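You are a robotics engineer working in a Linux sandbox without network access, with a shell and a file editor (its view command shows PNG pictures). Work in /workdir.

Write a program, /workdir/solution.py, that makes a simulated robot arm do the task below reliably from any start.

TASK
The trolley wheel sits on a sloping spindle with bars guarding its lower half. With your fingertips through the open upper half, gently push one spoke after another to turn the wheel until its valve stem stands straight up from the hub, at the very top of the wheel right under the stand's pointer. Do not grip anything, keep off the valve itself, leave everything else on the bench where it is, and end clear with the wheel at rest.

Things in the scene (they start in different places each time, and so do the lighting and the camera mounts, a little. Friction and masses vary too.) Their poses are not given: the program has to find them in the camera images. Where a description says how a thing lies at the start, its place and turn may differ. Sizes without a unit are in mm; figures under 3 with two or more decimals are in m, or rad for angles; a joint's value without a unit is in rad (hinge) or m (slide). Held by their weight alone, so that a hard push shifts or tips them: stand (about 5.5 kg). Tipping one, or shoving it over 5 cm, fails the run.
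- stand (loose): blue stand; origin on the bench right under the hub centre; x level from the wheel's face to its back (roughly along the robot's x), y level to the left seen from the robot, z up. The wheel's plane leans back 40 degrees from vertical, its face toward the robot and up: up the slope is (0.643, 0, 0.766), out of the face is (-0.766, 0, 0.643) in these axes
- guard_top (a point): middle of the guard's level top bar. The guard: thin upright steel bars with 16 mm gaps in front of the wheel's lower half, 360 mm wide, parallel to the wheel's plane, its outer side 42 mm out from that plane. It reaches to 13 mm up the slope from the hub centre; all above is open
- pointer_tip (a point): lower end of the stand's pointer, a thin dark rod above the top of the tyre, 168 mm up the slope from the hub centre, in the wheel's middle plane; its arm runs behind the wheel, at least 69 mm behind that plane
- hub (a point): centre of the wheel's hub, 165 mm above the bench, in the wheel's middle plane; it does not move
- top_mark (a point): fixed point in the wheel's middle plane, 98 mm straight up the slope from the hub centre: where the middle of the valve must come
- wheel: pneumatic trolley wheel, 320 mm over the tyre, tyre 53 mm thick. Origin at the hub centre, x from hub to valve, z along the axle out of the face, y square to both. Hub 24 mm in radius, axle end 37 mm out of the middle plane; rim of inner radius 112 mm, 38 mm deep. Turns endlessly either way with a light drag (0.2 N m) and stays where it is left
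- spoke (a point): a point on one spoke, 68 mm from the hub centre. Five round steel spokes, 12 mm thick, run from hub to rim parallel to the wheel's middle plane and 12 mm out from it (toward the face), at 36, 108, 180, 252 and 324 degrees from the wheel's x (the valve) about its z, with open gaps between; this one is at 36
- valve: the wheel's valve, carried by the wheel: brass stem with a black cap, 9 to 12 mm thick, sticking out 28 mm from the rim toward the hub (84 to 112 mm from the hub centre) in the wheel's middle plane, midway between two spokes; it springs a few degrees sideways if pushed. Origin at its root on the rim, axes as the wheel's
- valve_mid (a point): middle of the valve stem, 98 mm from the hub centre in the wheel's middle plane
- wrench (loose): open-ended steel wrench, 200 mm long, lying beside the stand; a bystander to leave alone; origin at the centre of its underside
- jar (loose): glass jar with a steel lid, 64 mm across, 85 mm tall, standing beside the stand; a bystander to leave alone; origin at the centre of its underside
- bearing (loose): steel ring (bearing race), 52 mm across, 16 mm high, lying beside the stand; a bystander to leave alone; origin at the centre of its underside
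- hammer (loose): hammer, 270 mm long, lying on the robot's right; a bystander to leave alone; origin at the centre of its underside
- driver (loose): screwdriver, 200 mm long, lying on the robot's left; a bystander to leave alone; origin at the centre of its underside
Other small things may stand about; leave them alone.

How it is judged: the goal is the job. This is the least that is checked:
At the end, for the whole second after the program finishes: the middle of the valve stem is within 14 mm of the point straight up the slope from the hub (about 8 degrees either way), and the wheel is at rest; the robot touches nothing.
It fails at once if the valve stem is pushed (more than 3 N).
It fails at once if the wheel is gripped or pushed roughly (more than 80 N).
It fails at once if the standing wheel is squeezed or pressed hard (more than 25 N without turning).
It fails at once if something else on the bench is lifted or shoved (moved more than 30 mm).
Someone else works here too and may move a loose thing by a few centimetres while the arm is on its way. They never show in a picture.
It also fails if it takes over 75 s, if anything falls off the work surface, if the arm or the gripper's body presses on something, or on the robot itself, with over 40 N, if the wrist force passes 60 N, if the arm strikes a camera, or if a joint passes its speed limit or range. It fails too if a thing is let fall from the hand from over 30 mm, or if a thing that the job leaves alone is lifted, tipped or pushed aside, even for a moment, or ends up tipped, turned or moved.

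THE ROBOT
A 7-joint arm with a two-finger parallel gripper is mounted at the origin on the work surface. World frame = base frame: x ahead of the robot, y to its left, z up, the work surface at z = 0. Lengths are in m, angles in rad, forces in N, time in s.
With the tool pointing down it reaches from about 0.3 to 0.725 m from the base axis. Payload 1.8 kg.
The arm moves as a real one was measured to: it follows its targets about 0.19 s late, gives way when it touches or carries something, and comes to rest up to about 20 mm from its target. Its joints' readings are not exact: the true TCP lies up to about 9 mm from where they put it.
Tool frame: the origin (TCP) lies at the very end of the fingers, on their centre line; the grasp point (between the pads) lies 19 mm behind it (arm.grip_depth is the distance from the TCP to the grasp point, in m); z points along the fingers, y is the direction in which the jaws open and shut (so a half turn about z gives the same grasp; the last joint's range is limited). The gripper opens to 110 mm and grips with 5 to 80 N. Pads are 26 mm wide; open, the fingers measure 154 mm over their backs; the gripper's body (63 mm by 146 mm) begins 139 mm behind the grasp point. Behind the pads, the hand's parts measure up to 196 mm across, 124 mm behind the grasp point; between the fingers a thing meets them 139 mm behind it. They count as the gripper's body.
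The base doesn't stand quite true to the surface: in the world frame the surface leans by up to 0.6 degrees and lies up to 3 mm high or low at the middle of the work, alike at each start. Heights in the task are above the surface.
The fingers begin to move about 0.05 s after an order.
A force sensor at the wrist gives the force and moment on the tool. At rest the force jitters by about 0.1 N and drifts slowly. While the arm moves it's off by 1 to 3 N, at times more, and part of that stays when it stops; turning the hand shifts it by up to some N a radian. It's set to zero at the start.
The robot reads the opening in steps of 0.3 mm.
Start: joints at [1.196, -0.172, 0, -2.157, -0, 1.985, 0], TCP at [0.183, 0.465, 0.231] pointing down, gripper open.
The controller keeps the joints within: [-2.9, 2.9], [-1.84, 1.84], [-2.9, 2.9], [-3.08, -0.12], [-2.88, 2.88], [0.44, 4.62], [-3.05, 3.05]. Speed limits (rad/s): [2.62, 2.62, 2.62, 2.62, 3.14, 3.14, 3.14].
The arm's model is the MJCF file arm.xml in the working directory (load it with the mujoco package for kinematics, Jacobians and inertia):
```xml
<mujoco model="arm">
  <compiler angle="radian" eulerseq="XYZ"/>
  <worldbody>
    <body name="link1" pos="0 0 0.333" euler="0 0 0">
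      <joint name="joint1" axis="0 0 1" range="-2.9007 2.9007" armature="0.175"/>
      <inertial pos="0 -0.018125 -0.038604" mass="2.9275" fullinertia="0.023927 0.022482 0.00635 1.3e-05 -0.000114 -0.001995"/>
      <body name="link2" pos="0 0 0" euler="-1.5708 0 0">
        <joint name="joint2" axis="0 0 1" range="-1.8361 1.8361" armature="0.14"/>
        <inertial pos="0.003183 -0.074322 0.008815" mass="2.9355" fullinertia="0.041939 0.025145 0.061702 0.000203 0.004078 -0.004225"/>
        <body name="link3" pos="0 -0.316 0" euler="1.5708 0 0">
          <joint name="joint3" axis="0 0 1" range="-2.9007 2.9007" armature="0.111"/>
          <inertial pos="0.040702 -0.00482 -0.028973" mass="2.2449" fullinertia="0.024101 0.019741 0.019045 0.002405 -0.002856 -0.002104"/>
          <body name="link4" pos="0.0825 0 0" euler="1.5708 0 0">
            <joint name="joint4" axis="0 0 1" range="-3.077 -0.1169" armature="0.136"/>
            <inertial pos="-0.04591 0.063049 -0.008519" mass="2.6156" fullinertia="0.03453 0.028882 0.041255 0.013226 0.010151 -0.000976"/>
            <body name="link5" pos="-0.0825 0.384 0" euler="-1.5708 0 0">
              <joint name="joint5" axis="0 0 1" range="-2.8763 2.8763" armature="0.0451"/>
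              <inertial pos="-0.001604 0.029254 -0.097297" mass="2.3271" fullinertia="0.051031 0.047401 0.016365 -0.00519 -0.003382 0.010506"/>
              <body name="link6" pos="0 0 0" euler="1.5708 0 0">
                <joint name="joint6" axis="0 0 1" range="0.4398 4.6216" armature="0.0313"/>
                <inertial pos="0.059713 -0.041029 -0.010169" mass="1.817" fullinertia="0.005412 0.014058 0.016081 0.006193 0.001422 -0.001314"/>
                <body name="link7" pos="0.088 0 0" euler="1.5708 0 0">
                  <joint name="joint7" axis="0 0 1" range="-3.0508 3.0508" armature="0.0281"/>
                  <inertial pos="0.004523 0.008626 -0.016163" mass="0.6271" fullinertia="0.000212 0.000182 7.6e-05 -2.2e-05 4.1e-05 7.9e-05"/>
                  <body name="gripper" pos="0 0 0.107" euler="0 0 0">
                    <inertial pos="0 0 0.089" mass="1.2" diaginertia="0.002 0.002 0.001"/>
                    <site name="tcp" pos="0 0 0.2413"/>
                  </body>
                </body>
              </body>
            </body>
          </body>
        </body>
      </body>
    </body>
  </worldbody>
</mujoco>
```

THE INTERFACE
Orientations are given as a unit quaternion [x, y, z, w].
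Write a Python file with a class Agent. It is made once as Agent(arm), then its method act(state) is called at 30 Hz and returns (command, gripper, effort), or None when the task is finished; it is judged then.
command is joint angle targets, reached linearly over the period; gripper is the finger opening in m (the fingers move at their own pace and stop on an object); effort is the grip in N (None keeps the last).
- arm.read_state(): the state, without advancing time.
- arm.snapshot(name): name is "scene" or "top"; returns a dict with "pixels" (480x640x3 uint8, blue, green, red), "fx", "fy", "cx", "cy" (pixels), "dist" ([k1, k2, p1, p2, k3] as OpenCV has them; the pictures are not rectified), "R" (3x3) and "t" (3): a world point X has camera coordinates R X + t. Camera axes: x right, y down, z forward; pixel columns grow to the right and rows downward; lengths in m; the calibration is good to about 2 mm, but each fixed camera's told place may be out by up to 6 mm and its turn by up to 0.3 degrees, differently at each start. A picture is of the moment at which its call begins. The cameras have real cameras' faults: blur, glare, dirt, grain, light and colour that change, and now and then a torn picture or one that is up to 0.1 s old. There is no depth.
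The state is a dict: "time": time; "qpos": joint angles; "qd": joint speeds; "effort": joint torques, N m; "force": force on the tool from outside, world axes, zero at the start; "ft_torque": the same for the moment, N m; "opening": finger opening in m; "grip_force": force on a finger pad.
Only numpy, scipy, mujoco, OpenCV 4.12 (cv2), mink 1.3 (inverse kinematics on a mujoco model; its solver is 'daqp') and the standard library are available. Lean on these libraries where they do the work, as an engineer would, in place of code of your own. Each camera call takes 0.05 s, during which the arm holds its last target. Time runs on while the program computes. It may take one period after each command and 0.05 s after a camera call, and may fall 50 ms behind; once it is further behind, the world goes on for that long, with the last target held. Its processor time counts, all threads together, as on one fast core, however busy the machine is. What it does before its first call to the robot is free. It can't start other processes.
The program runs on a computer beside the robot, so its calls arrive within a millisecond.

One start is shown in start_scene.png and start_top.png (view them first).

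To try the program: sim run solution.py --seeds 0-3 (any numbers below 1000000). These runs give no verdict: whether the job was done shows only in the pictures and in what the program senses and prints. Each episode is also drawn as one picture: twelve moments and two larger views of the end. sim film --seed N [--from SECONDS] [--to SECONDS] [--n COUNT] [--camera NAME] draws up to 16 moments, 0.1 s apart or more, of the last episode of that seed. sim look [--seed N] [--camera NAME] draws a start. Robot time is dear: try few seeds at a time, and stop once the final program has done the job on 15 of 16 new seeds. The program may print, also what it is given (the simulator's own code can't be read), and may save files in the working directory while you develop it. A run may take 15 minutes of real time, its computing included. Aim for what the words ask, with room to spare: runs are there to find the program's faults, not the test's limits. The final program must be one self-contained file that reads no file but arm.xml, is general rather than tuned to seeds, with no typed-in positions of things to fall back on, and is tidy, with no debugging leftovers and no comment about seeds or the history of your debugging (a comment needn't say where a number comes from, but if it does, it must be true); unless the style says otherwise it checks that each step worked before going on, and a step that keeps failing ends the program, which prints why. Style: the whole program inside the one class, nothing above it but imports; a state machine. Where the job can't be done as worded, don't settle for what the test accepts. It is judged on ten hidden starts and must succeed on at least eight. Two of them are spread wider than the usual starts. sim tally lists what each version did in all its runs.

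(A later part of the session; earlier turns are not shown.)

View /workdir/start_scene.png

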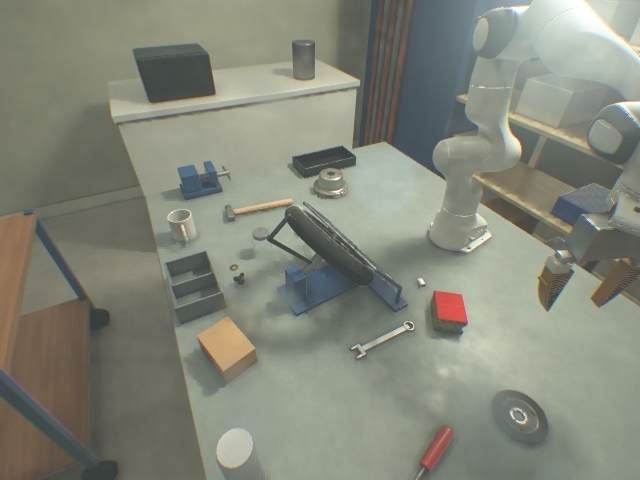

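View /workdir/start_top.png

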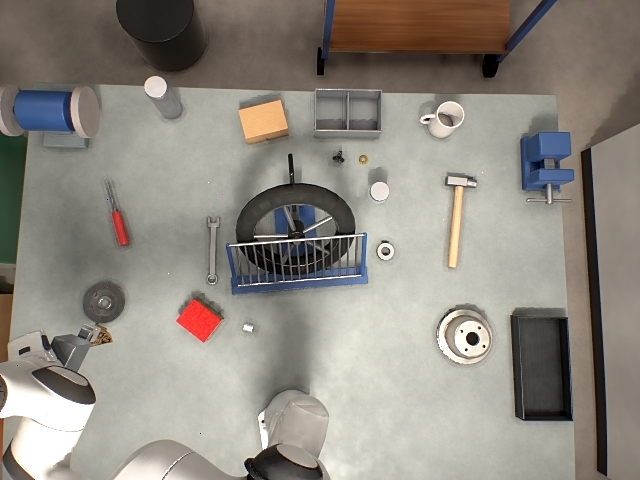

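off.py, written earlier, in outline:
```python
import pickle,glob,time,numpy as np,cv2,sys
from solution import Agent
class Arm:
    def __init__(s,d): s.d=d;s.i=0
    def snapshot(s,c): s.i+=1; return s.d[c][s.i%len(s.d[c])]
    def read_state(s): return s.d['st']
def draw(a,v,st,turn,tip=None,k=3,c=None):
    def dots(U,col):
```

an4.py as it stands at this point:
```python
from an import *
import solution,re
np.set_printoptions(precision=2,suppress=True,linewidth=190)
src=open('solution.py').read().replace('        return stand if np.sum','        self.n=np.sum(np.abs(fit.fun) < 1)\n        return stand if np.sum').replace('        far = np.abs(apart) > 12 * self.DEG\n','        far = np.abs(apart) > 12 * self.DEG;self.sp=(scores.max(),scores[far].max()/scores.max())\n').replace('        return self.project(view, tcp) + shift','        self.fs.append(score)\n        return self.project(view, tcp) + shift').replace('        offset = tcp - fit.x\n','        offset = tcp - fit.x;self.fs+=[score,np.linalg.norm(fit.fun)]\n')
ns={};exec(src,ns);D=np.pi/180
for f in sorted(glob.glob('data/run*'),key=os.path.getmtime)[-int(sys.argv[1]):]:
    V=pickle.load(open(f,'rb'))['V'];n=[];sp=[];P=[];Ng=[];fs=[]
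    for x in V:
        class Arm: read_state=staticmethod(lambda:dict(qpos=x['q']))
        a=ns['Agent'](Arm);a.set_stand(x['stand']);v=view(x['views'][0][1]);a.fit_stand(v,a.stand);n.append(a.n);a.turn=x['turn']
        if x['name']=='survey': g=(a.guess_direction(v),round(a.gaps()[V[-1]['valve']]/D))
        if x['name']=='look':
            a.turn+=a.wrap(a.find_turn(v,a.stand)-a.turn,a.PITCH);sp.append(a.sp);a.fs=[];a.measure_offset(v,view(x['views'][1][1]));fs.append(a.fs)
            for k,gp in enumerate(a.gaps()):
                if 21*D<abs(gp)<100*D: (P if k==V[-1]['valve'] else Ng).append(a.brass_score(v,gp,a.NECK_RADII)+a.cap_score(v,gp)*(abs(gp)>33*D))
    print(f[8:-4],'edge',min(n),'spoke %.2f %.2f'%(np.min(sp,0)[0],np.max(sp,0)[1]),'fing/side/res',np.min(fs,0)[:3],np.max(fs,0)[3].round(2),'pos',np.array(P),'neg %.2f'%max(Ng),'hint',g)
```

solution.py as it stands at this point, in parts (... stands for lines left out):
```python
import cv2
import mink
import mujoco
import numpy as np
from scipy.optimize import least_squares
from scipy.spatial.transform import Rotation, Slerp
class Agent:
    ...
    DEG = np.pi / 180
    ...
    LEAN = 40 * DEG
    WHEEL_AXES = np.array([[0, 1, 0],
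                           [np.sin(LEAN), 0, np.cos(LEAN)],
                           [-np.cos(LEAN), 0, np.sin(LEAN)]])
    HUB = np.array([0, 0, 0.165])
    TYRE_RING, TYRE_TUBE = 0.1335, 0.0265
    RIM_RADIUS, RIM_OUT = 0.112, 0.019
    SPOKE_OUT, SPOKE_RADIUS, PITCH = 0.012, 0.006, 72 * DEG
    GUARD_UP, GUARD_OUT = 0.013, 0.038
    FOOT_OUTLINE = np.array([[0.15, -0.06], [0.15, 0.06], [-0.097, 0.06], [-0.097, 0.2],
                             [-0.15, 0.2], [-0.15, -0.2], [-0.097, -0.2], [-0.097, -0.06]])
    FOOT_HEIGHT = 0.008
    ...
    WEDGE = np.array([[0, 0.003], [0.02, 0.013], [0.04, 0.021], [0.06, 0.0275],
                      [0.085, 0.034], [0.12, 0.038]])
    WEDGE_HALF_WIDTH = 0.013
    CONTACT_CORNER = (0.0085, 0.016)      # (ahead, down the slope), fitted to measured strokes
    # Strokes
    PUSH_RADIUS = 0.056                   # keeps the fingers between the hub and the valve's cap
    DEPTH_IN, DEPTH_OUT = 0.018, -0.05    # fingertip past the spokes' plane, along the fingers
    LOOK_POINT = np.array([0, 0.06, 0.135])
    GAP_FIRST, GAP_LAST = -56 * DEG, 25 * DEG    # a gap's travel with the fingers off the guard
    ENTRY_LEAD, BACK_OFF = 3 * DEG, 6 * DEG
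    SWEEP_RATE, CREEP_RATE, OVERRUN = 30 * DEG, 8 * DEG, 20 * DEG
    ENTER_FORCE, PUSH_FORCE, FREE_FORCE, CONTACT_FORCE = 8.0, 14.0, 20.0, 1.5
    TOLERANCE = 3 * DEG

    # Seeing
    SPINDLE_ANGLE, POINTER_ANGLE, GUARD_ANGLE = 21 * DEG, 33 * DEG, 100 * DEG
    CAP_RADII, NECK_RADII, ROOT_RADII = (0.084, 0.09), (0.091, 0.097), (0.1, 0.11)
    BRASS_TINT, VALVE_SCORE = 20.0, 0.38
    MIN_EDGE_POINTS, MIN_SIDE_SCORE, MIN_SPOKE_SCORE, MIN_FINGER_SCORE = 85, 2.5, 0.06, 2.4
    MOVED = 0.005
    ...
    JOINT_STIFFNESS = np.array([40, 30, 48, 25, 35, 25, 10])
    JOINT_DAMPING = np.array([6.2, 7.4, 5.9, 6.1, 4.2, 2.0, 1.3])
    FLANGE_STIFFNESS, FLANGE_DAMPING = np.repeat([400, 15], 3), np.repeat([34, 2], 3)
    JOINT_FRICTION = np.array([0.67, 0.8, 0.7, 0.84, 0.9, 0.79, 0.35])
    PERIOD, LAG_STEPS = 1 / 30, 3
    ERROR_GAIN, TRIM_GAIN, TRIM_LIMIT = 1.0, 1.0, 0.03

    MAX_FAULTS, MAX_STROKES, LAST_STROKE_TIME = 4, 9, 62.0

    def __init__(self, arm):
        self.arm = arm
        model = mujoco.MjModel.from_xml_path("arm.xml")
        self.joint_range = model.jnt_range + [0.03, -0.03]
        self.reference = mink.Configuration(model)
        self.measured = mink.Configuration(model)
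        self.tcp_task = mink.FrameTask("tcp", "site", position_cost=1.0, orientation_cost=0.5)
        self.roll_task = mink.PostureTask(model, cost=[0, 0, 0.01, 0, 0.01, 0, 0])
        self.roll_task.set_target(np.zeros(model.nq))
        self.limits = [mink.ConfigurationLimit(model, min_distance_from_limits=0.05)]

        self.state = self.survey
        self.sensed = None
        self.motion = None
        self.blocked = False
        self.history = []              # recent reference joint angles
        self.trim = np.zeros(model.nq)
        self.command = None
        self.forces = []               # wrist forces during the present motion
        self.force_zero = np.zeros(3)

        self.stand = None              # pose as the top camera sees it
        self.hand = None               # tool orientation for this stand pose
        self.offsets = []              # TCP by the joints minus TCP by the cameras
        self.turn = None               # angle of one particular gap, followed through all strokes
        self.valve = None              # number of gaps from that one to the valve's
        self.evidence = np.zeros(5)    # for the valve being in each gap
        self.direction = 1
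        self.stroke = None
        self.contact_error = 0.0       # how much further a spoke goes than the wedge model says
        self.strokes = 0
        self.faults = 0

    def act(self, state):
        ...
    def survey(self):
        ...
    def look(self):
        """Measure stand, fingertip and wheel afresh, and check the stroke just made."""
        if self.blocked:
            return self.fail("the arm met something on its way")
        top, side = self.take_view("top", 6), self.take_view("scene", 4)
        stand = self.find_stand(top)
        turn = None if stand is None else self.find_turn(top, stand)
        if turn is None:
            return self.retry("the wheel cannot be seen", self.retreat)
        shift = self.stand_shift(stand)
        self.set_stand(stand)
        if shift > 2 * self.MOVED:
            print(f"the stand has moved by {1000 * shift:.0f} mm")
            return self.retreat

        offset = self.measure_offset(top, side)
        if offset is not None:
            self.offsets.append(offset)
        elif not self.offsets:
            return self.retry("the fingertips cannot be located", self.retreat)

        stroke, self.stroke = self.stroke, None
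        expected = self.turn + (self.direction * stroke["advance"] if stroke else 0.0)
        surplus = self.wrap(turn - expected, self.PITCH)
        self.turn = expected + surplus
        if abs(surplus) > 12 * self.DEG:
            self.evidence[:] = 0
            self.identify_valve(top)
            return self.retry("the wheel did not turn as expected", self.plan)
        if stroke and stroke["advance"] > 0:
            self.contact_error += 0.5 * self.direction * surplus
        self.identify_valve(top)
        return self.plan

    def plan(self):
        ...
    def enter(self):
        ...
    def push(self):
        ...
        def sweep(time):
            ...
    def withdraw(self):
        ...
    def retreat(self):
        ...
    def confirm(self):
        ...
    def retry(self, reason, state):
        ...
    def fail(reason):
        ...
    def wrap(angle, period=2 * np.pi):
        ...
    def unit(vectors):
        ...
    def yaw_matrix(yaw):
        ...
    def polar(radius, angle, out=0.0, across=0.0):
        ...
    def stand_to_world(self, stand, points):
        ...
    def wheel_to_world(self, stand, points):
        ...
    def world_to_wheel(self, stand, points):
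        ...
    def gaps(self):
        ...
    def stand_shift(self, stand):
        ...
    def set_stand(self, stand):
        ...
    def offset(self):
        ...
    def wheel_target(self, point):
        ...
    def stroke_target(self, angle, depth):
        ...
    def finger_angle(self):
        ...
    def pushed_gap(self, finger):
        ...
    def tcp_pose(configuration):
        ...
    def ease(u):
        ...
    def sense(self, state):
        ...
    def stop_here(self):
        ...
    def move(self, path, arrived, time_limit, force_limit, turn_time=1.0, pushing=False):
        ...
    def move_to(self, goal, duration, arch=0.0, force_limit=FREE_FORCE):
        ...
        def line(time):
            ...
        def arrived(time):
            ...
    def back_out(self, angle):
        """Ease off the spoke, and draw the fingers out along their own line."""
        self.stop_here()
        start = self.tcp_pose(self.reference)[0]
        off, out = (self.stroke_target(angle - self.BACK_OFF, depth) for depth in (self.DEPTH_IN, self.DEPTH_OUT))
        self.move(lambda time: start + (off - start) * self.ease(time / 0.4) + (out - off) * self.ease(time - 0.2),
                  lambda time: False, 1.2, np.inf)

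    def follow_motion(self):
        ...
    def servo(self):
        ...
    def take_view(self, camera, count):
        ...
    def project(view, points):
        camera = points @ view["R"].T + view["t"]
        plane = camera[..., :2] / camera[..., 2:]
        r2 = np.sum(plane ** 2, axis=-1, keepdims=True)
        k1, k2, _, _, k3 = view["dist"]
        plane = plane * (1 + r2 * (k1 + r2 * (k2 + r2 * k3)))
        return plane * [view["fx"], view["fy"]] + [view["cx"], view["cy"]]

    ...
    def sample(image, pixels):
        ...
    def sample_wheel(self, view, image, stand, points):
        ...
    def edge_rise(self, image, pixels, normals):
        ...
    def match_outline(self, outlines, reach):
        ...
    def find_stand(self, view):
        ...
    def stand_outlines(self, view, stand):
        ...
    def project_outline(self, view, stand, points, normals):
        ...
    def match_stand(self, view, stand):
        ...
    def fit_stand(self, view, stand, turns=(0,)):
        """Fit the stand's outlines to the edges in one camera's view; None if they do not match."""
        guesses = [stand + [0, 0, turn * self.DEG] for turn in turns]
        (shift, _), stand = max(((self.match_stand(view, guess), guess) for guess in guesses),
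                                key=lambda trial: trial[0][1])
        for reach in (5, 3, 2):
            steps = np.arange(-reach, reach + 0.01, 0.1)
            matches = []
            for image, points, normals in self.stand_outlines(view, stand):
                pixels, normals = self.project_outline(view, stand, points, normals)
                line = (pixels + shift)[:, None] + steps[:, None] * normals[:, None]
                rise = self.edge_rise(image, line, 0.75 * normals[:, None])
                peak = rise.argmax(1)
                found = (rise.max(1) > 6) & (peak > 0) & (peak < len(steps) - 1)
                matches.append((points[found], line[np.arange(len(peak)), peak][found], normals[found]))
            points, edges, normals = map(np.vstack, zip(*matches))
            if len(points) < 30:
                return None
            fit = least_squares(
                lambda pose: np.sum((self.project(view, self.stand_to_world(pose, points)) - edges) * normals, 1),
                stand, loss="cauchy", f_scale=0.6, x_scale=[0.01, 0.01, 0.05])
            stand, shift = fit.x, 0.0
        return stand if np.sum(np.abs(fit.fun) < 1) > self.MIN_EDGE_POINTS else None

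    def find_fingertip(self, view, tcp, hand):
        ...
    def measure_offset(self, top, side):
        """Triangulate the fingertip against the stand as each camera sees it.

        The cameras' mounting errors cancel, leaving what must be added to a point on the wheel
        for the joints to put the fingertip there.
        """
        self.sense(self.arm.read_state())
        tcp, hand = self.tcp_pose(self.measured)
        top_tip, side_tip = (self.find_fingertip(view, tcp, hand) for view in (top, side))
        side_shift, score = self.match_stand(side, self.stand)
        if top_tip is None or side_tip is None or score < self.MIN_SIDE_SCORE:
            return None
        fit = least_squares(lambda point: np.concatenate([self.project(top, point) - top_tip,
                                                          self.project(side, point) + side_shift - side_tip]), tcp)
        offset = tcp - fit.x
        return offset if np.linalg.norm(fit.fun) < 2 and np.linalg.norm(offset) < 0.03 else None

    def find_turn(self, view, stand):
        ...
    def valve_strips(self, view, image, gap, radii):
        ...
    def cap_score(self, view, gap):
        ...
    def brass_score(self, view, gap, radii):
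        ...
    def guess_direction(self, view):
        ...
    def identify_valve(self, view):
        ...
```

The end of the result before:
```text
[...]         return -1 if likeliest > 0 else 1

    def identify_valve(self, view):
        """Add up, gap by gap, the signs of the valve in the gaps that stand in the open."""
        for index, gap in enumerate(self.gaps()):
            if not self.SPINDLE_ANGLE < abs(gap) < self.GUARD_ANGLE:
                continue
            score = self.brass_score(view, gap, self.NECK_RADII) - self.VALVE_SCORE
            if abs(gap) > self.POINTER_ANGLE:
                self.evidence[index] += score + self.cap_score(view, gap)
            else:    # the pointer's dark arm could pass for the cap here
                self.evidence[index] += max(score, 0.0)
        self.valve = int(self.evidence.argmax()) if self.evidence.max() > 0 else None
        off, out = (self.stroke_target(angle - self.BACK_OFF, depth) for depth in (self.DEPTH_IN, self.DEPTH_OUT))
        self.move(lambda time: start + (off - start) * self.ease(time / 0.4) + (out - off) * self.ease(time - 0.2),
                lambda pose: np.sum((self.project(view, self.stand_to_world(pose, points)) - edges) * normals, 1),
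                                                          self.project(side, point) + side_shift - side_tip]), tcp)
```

```bash
cd /workdir; python - <<'E'
s=open('solution.py').read()
def rep(a,b):
    global s
    assert a in s,a; s=s.replace(a,b)
rep('''            print(f"the stand has moved by {1000 * shift:.0f} mm")
            return self.retreat
''','''            return self.retry(f"the stand has moved by {1000 * shift:.0f} mm", self.retreat)
''')
rep('4, 9, 62.0','5, 9, 61.5')
rep('''        off, out = (self.stroke_target(angle - self.BACK_OFF, depth) for depth in (self.DEPTH_IN, self.DEPTH_OUT))
        self.move(lambda time: start + (off - start) * self.ease(time / 0.4) + (out - off) * self.ease(time - 0.2),
                  lambda time: False, 1.2, np.inf)
''','''        off = self.stroke_target(angle - self.BACK_OFF, self.DEPTH_IN)
        out = self.stroke_target(angle - self.BACK_OFF, self.DEPTH_OUT)

        def path(time):
            return start + (off - start) * self.ease(time / 0.4) + (out - off) * self.ease(time - 0.2)

        self.move(path, lambda time: False, time_limit=1.2, force_limit=np.inf)
''')
rep('''            fit = least_squares(
                lambda pose: np.sum((self.project(view, self.stand_to_world(pose, points)) - edges) * normals, 1),
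                stand, loss="cauchy", f_scale=0.6, x_scale=[0.01, 0.01, 0.05])
''','''
            def misfit(pose):
                return np.sum((self.project(view, self.stand_to_world(pose, points)) - edges) * normals, 1)

            fit = least_squares(misfit, stand, loss="cauchy", f_scale=0.6, x_scale=[0.01, 0.01, 0.05])
''')
rep('''        fit = least_squares(lambda point: np.concatenate([self.project(top, point) - top_tip,
                                                          self.project(side, point) + side_shift - side_tip]), tcp)
''','''        seen = np.concatenate([top_tip, side_tip - side_shift])
        fit = least_squares(
            lambda point: np.concatenate([self.project(top, point), self.project(side, point)]) - seen, tcp)
''')
rep('''        k1, k2, _, _, k3 = view["dist"]
''','''        k1, k2, _, _, k3 = view["dist"]    # these lenses have radial distortion only
''')
rep('than the wedge model says','than pushed_gap says')
rep('''    # Seeing
''','''    # Seeing: spindle and pointer lie behind gaps nearer the top than their angles; the guard
    # covers gaps beyond its angle
''')
rep('''        self.turn = None               # angle of one particular gap, followed through all strokes
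        self.valve = None              # number of gaps from that one to the valve's
''','''        self.turn = None               # angle of gap 0, followed through all strokes
        self.valve = None              # index of the gap that holds the valve, once seen
''')
open('solution.py','w').write(s)
E
python -c "import solution"; python an4.py 5
python - <<'E'
import pickle,glob,os,numpy as np
for f in sorted(glob.glob('data/run*'),key=os.path.getmtime)[1:]:
    L=pickle.load(open(f,'rb'))['L'];r={}
    F=np.array([l['f'] for l in L]);F=np.linalg.norm((F[2:]+F[1:-1]+F[:-2])/3,axis=1)
    for l,x in zip(L[1:],F): r[l['name']]=round(max(r.get(l['name'],0),float(x)),1)
    m=np.array([l['m'] for l in L if l['m'][2]<.008]);R=np.hypot(m[:,0],m[:,1])*1e3
    print(f[8:-4],r,'tip r %.0f-%.0f'%(R.min(),R.max()),'min s %.0f'%(m[:,1].min()*1e3))
E
sim film --seed 13 --from 33.5 --n 1 --camera top
```

```text
331364 edge 129 spoke 0.22 0.25 fing/side/res [5.05 3.9  3.41] 0.72 pos [0.82] neg 0.06 hint (-1, 167)
64716 edge 110 spoke 0.18 0.20 fing/side/res [3.18 4.7  5.41] 0.47 pos [0.62] neg 0.05 hint (-1, 152)
486765 edge 135 spoke 0.22 0.17 fing/side/res [4.59 3.68 4.93] 0.77 pos [1.12] neg 0.18 hint (1, -179)
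114273 edge 125 spoke 0.49 0.19 fing/side/res [4.96 5.3  4.32] 0.16 pos [0.94] neg 0.10 hint (-1, 146)
425810 edge 127 spoke 0.28 0.11 fing/side/res [4.61 4.96 5.1 ] 0.46 pos [0.65] neg 0.13 hint (1, -169)
86262 {'survey': 2.3, 'look': 0.6, 'plan': 2.1, 'enter': 1.6, 'push': 8.7, 'withdraw': 6.0, 'retreat': 1.8} tip r 48-56 min s 33
404667 {'survey': 2.0, 'look': 0.6, 'plan': 1.5, 'enter': 1.1, 'push': 8.8, 'withdraw': 6.0, 'retreat': 2.1} tip r 48-55 min s 33
191515 {'survey': 2.2, 'look': 0.6, 'plan': 2.0, 'enter': 1.1, 'push': 9.3, 'withdraw': 5.6, 'retreat': 2.1} tip r 48-56 min s 32
155775 {'survey': 2.1, 'look': 1.0, 'plan': 2.1, 'enter': 1.5, 'push': 9.3, 'withdraw': 5.6, 'retreat': 1.7} tip r 48-56 min s 33
438832 {'survey': 1.7, 'look': 0.8, 'plan': 2.0, 'enter': 1.5, 'push': 9.1, 'withdraw': 6.6, 'retreat': 1.7} tip r 46-56 min s 33
225327 {'survey': 2.0, 'look': 0.5, 'plan': 1.7, 'enter': 1.4, 'push': 11.0, 'withdraw': 5.7, 'retreat': 1.8} tip r 48-56 min s 29
331364 {'survey': 1.9, 'look': 0.6, 'plan': 1.5, 'enter': 1.4, 'push': 8.7, 'withdraw': 5.3, 'retreat': 1.7} tip r 48-56 min s 33
64716 {'survey': 1.6, 'look': 0.5, 'plan': 1.7, 'enter': 1.3, 'push': 8.1, 'withdraw': 5.8, 'retreat': 1.9} tip r 48-55 min s 33
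486765 {'survey': 2.1, 'look': 0.6, 'plan': 1.6, 'enter': 1.1, 'push': 8.1, 'withdraw': 5.5, 'retreat': 1.8} tip r 49-56 min s 31
114273 {'survey': 1.7, 'look': 0.7, 'plan': 1.8, 'enter': 1.3, 'push': 7.4, 'withdraw': 4.8, 'retreat': 1.7} tip r 48-55 min s 32
425810 {'survey': 2.0, 'look': 0.6, 'retreat': 2.1, 'plan': 1.4, 'enter': 1.0, 'push': 10.0, 'withdraw': 6.1} tip r 47-55 min s 33
picture: /workdir/pics/part_0_13.png
```

View /workdir/pics/part_0_13.png

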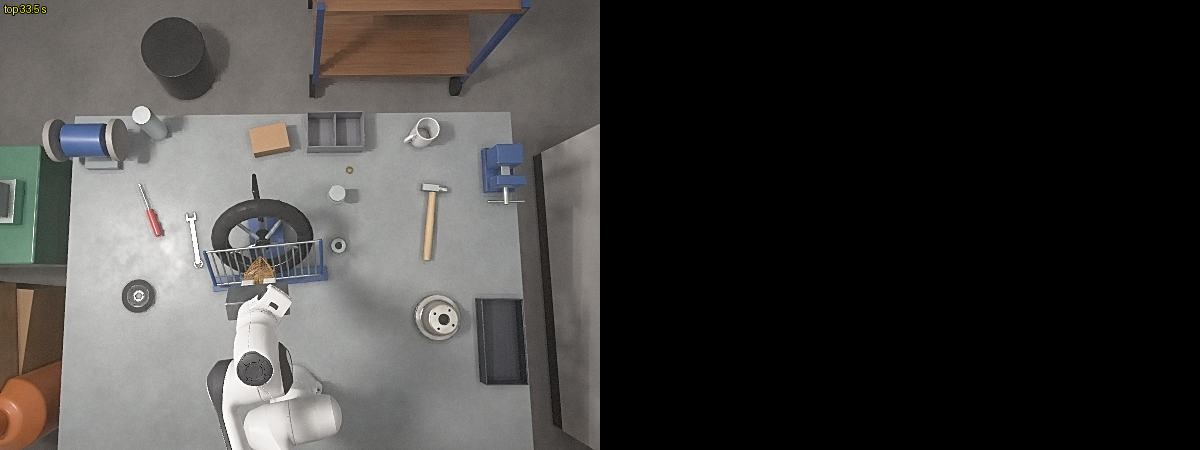

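```bash
cd /workdir; sed -i 's/= 8.0, 14.0, 20.0, 1.5/= 8.0, 16.0, 20.0, 1.5/' solution.py; md5sum solution.py; sim run solution.py --seeds 100-107 | tee f1.log | grep -v drawn
```

```text
96e90f1aa92274a105c4224e3f51d0d3  solution.py
seed 100: ran (34.78 s, 0.82 s of it while the program computed)
  peaks (forces smoothed over 0.04 s; joint_speed as a share of its limit): {'wrist_N': 8.54, 'joint_speed': 0.22}
  printed:
    done: valve +0.7 degrees from the top after 3 strokes
seed 101: ran (35.14 s, 0.86 s of it while the program computed)
  peaks (forces smoothed over 0.04 s; joint_speed as a share of its limit): {'wrist_N': 8.57, 'joint_speed': 0.3}
  printed:
    done: valve -2.6 degrees from the top after 3 strokes
seed 102: ran (34.83 s, 0.78 s of it while the program computed)
  peaks (forces smoothed over 0.04 s; joint_speed as a share of its limit): {'wrist_N': 8.85, 'joint_speed': 0.29}
  printed:
    done: valve -1.1 degrees from the top after 3 strokes
seed 103: ran (35.37 s, 0.95 s of it while the program computed)
  peaks (forces smoothed over 0.04 s; joint_speed as a share of its limit): {'wrist_N': 7.94, 'joint_speed': 0.27}
  printed:
    done: valve -1.8 degrees from the top after 3 strokes
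seed 104: ran (35.81 s, 0.82 s of it while the program computed)
  peaks (forces smoothed over 0.04 s; joint_speed as a share of its limit): {'wrist_N': 8.64, 'joint_speed': 0.21}
  printed:
    done: valve -0.2 degrees from the top after 3 strokes
seed 105: ran (35.48 s, 0.76 s of it while the program computed)
  peaks (forces smoothed over 0.04 s; joint_speed as a share of its limit): {'wrist_N': 9.53, 'joint_speed': 0.21}
  printed:
    done: valve -2.6 degrees from the top after 3 strokes
seed 106: ran (35.09 s, 0.88 s of it while the program computed)
  peaks (forces smoothed over 0.04 s; joint_speed as a share of its limit): {'wrist_N': 8.38, 'joint_speed': 0.29}
  printed:
    done: valve +0.6 degrees from the top after 3 strokes
seed 107: ran (35.79 s, 1.11 s of it while the program computed)
  peaks (forces smoothed over 0.04 s; joint_speed as a share of its limit): {'wrist_N': 8.5, 'joint_speed': 0.27}
  printed:
    done: valve -2.5 degrees from the top after 3 strokes
8 run
```

```bash
cd /workdir; cat > chk.py <<'E'
import re,subprocess,sys,cv2,numpy as np
from off import grid
o=[]
for sd,T in re.findall(r'seed (\d+): ran \(([\d.]+)',open(sys.argv[1]).read()):
    T=float(T);p=subprocess.run(f'sim film --seed {sd} --from {T-11.5:.1f} --to {T-.1:.1f} --n 2 --camera top',shell=True,capture_output=True,text=True).stdout.split()[-1]
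    im=cv2.imread(p);A,B=im[:450,:600],im[:450,600:]
    dark=(cv2.GaussianBlur(B,(0,0),1).max(2)<75).astype('f4');k=np.zeros((61,111),'f4');cv2.ellipse(k,(55,45),(43,33),0,170,370,1,9);k-=k.mean()
    r=cv2.filter2D(dark,-1,k)[170:280,220:400];y,x=np.unravel_index(r.argmax(),r.shape);y+=185;x+=220
    for I in(A,B):
        c=cv2.resize(I[y-55:y+35,x-56:x+56],None,fx=4,fy=4,interpolation=cv2.INTER_CUBIC);c=(255*(c/230).clip(0,1)**.75).astype('u1');cv2.putText(c,sd,(3,16),0,.6,(0,0,255),2);o.append(c)
cv2.imwrite('z.png',grid(o,4))
E
python chk.py f1.log
```

View /workdir/z.png

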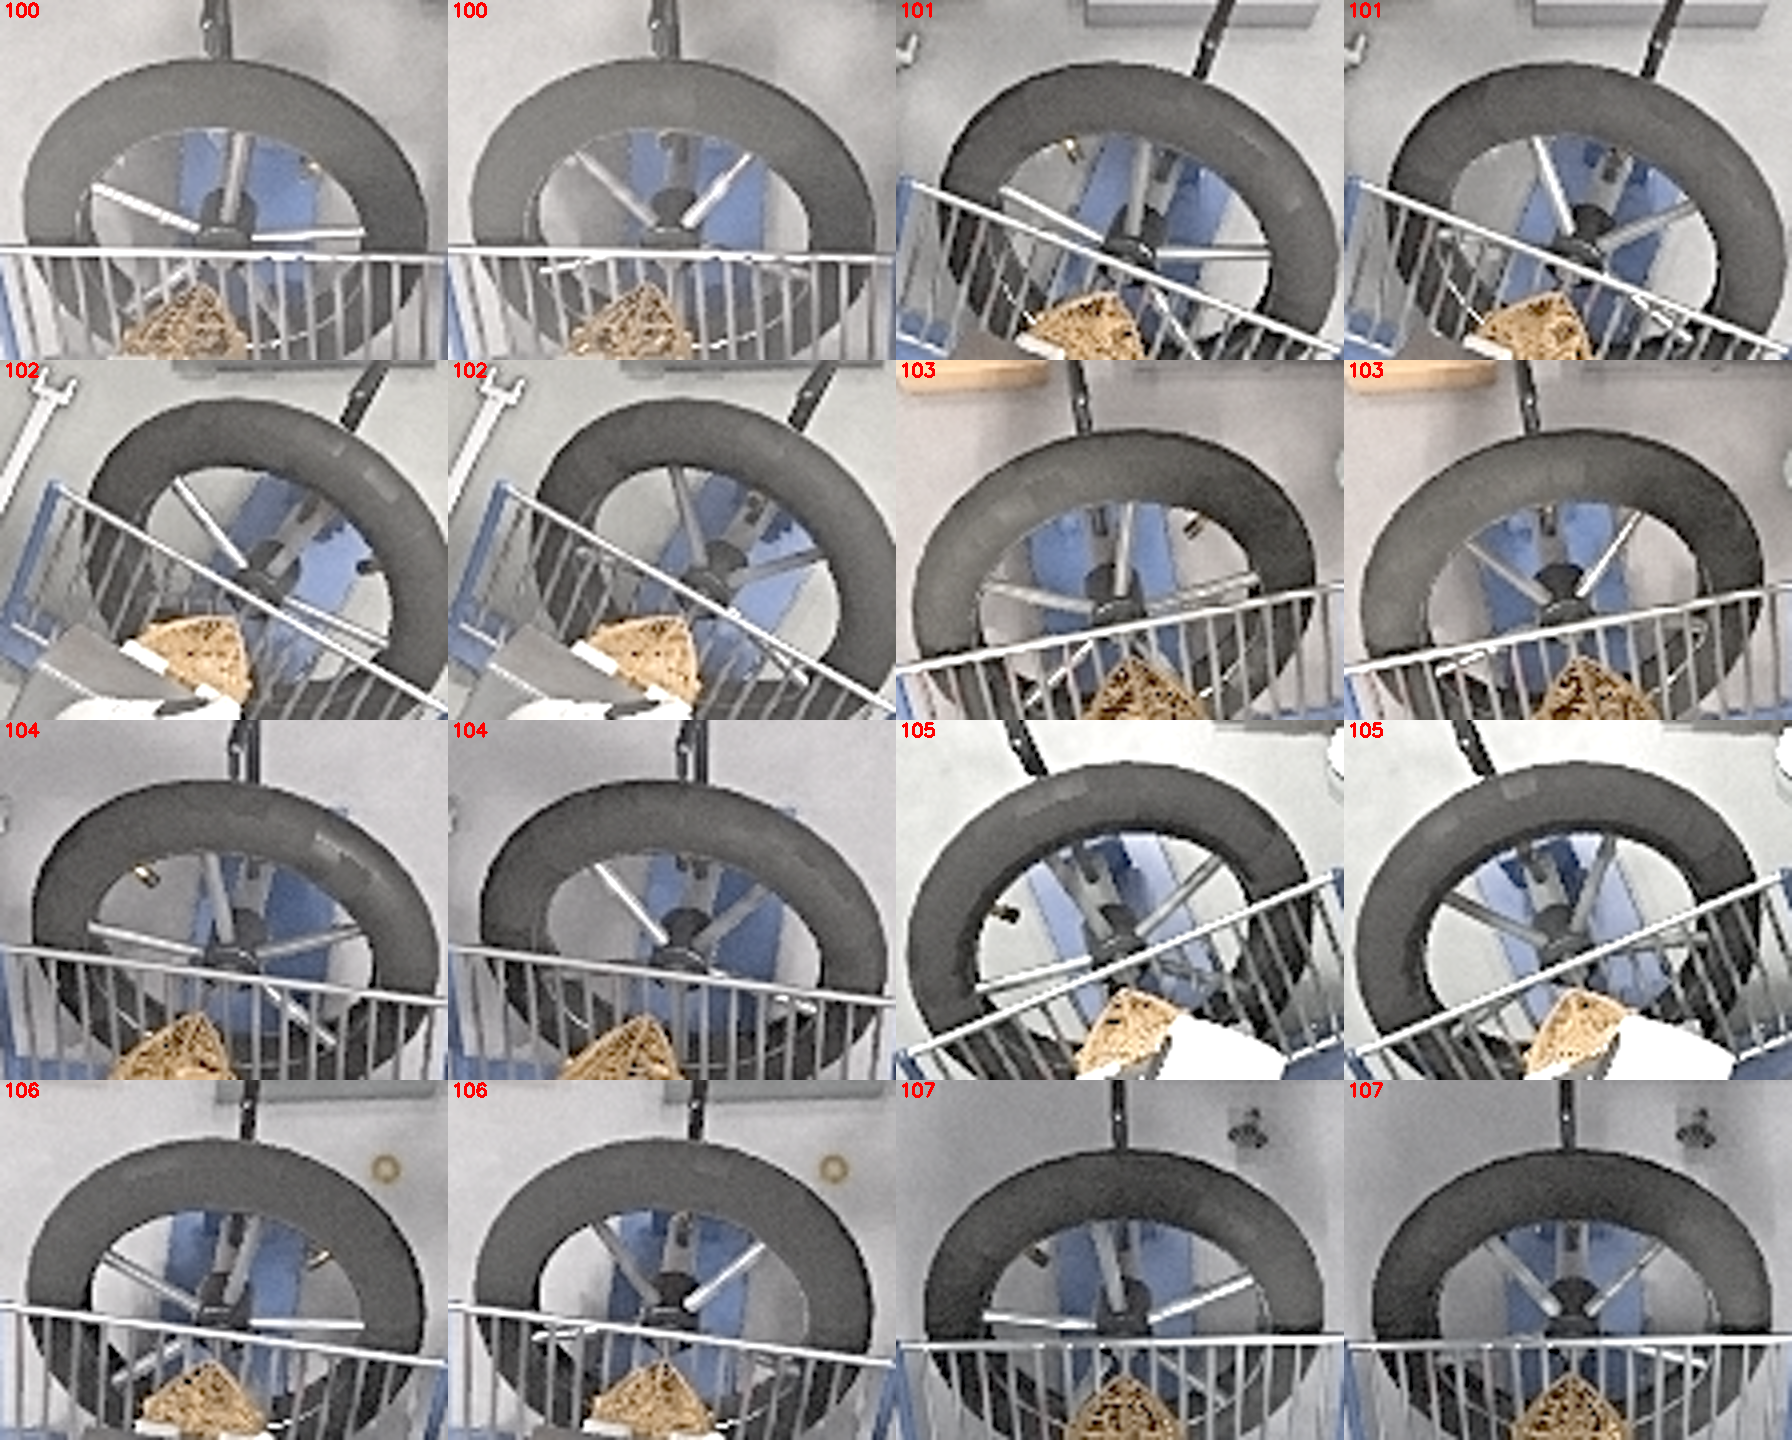

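```bash
cd /workdir; sim run solution.py --seeds 108-115 | tee f2.log | grep -v drawn; python chk.py f2.log; sim tally solution.py; md5sum solution.py
```

View /workdir/z.png

```text
seed 108: ran (35.02 s, 0.77 s of it while the program computed)
  peaks (forces smoothed over 0.04 s; joint_speed as a share of its limit): {'wrist_N': 8.09, 'joint_speed': 0.24}
  printed:
    done: valve -1.8 degrees from the top after 3 strokes
seed 109: ran (35.88 s, 0.83 s of it while the program computed)
  peaks (forces smoothed over 0.04 s; joint_speed as a share of its limit): {'wrist_N': 9.56, 'joint_speed': 0.23}
  printed:
    done: valve -1.8 degrees from the top after 3 strokes
seed 110: ran (35.12 s, 0.83 s of it while the program computed)
  peaks (forces smoothed over 0.04 s; joint_speed as a share of its limit): {'wrist_N': 9.15, 'joint_speed': 0.24}
  printed:
    done: valve -2.2 degrees from the top after 3 strokes
seed 111: ran (34.83 s, 0.71 s of it while the program computed)
  peaks (forces smoothed over 0.04 s; joint_speed as a share of its limit): {'wrist_N': 9.8, 'joint_speed': 0.29}
  printed:
    done: valve -0.6 degrees from the top after 3 strokes
seed 112: ran (34.77 s, 0.88 s of it while the program computed)
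  peaks (forces smoothed over 0.04 s; joint_speed as a share of its limit): {'wrist_N': 8.22, 'joint_speed': 0.24}
  printed:
    done: valve -1.1 degrees from the top after 3 strokes
seed 113: ran (35.68 s, 0.89 s of it while the program computed)
  peaks (forces smoothed over 0.04 s; joint_speed as a share of its limit): {'wrist_N': 8.88, 'joint_speed': 0.33}
  printed:
    done: valve -0.8 degrees from the top after 3 strokes
seed 114: ran (35.96 s, 0.84 s of it while the program computed)
  peaks (forces smoothed over 0.04 s; joint_speed as a share of its limit): {'wrist_N': 8.66, 'joint_speed': 0.27}
  printed:
    done: valve -0.1 degrees from the top after 3 strokes
seed 115: ran (34.58 s, 0.82 s of it while the program computed)
  peaks (forces smoothed over 0.04 s; joint_speed as a share of its limit): {'wrist_N': 9.89, 'joint_speed': 0.28}
  printed:
    done: valve -1.6 degrees from the top after 3 strokes
8 run
version 1, grab.py: 8 runs, on seeds 0-7; peak wrist force 0 N, highest fall 0 mm, largest shift of a thing to be left alone 0 mm
version 2, dry.py: 3 runs, on seeds 1,5-6; peak wrist force 2 N, highest fall 0 mm, largest shift of a thing to be left alone 0 mm
version 3, dev.py: 2 runs, on seeds 0-1; peak wrist force 11 N, highest fall 0 mm, largest shift of a thing to be left alone 0 mm
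version 4, dev.py: 6 runs, on seeds 1-4,6-7; peak wrist force 10 N, highest fall 0 mm, largest shift of a thing to be left alone 0 mm
version 5, dev.py: 4 runs, on seeds 10-13; peak wrist force 8 N, highest fall 0 mm, largest shift of a thing to be left alone 0 mm
version 6, inj.py: 1 runs, on seeds 14; peak wrist force 10 N, highest fall 0 mm, largest shift of a thing to be left alone 0 mm
version 7, solution.py as it stands: 16 runs, on seeds 100-115; peak wrist force 10 N, highest fall 0 mm, largest shift of a thing to be left alone 0 mm
96e90f1aa92274a105c4224e3f51d0d3  solution.py
```

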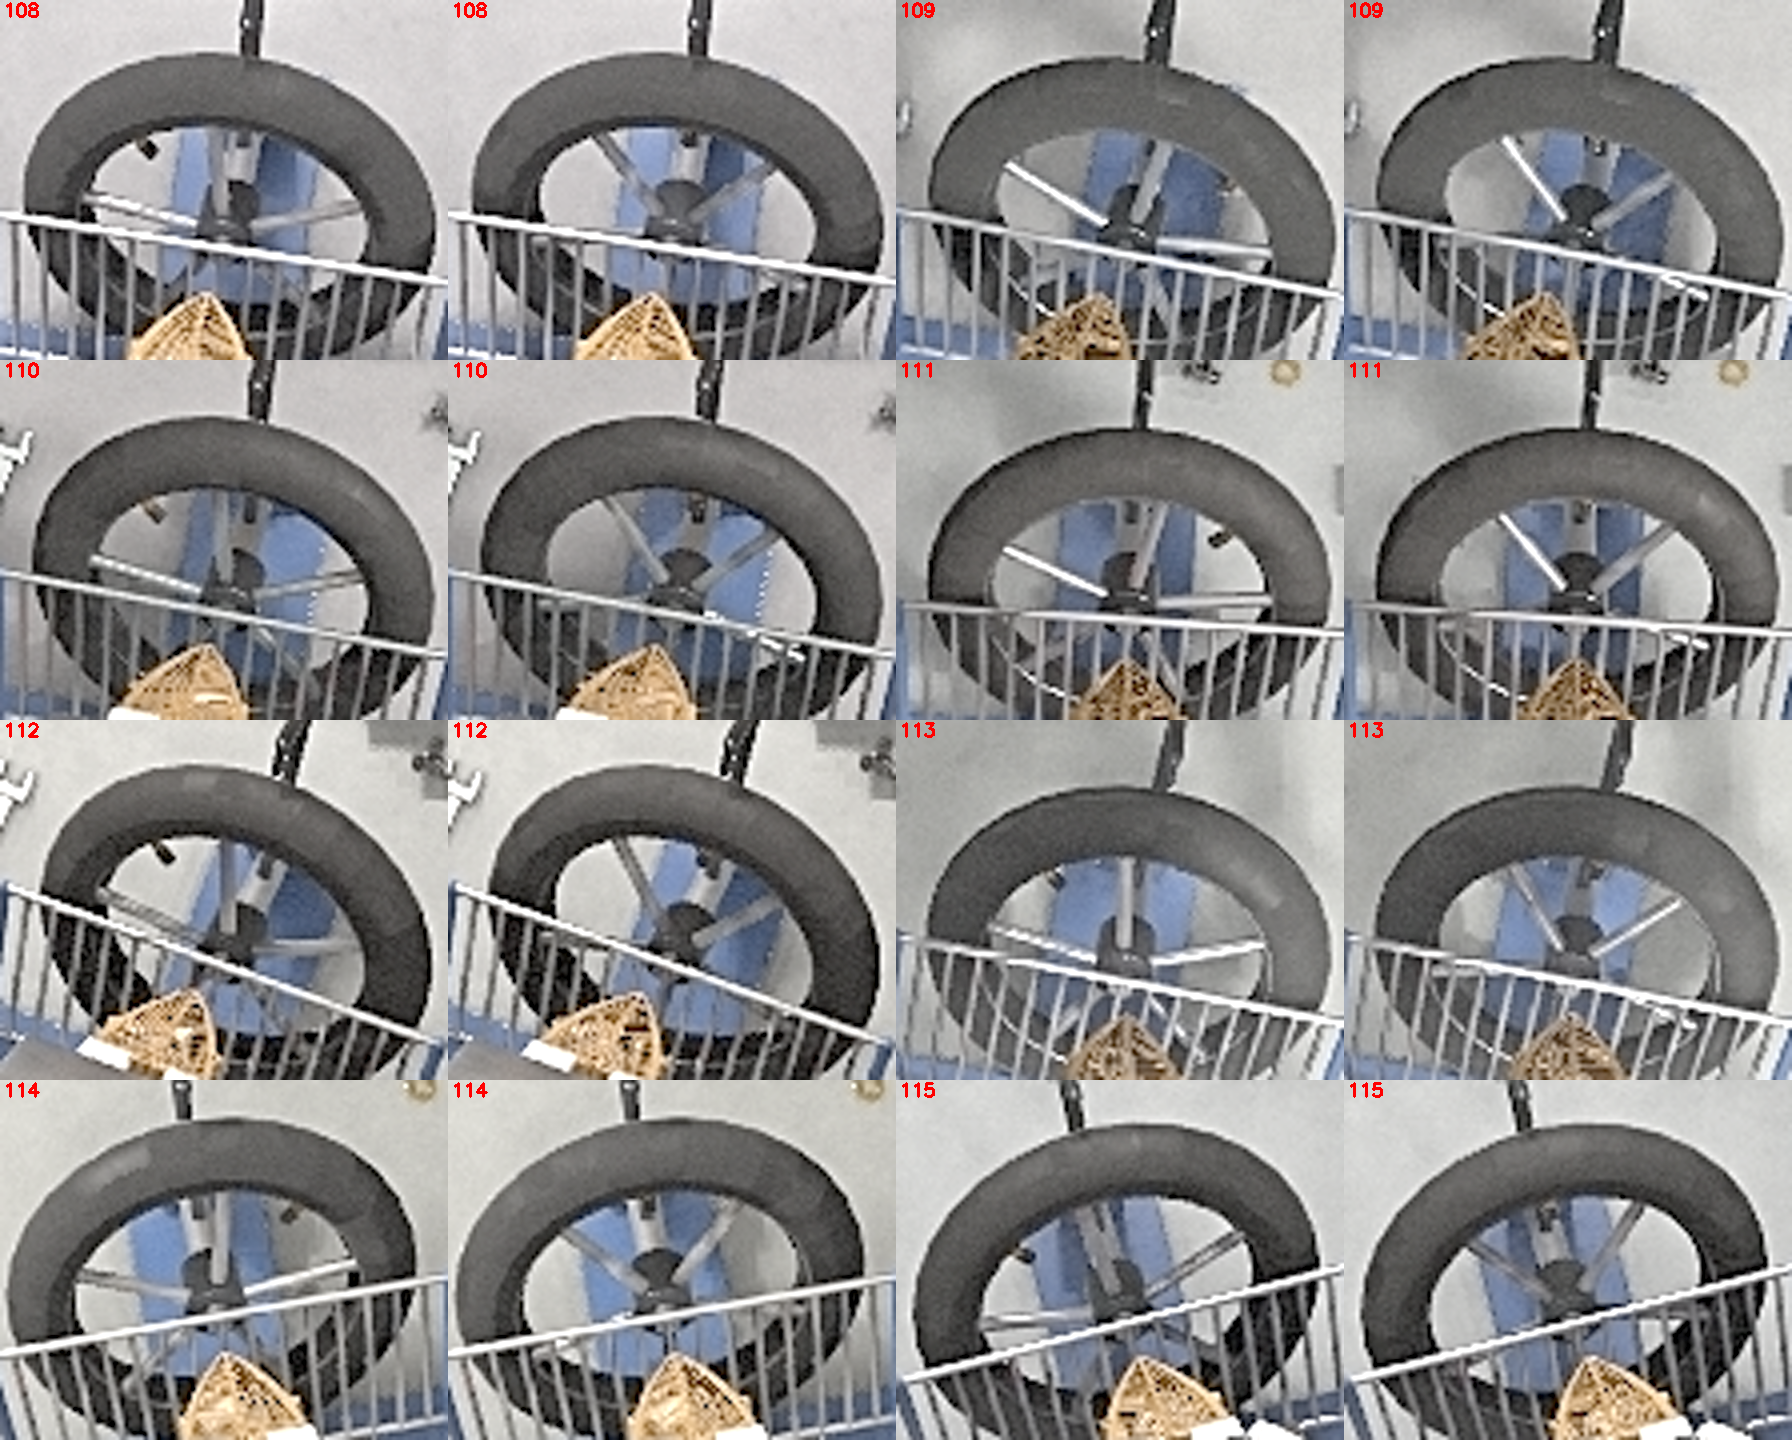

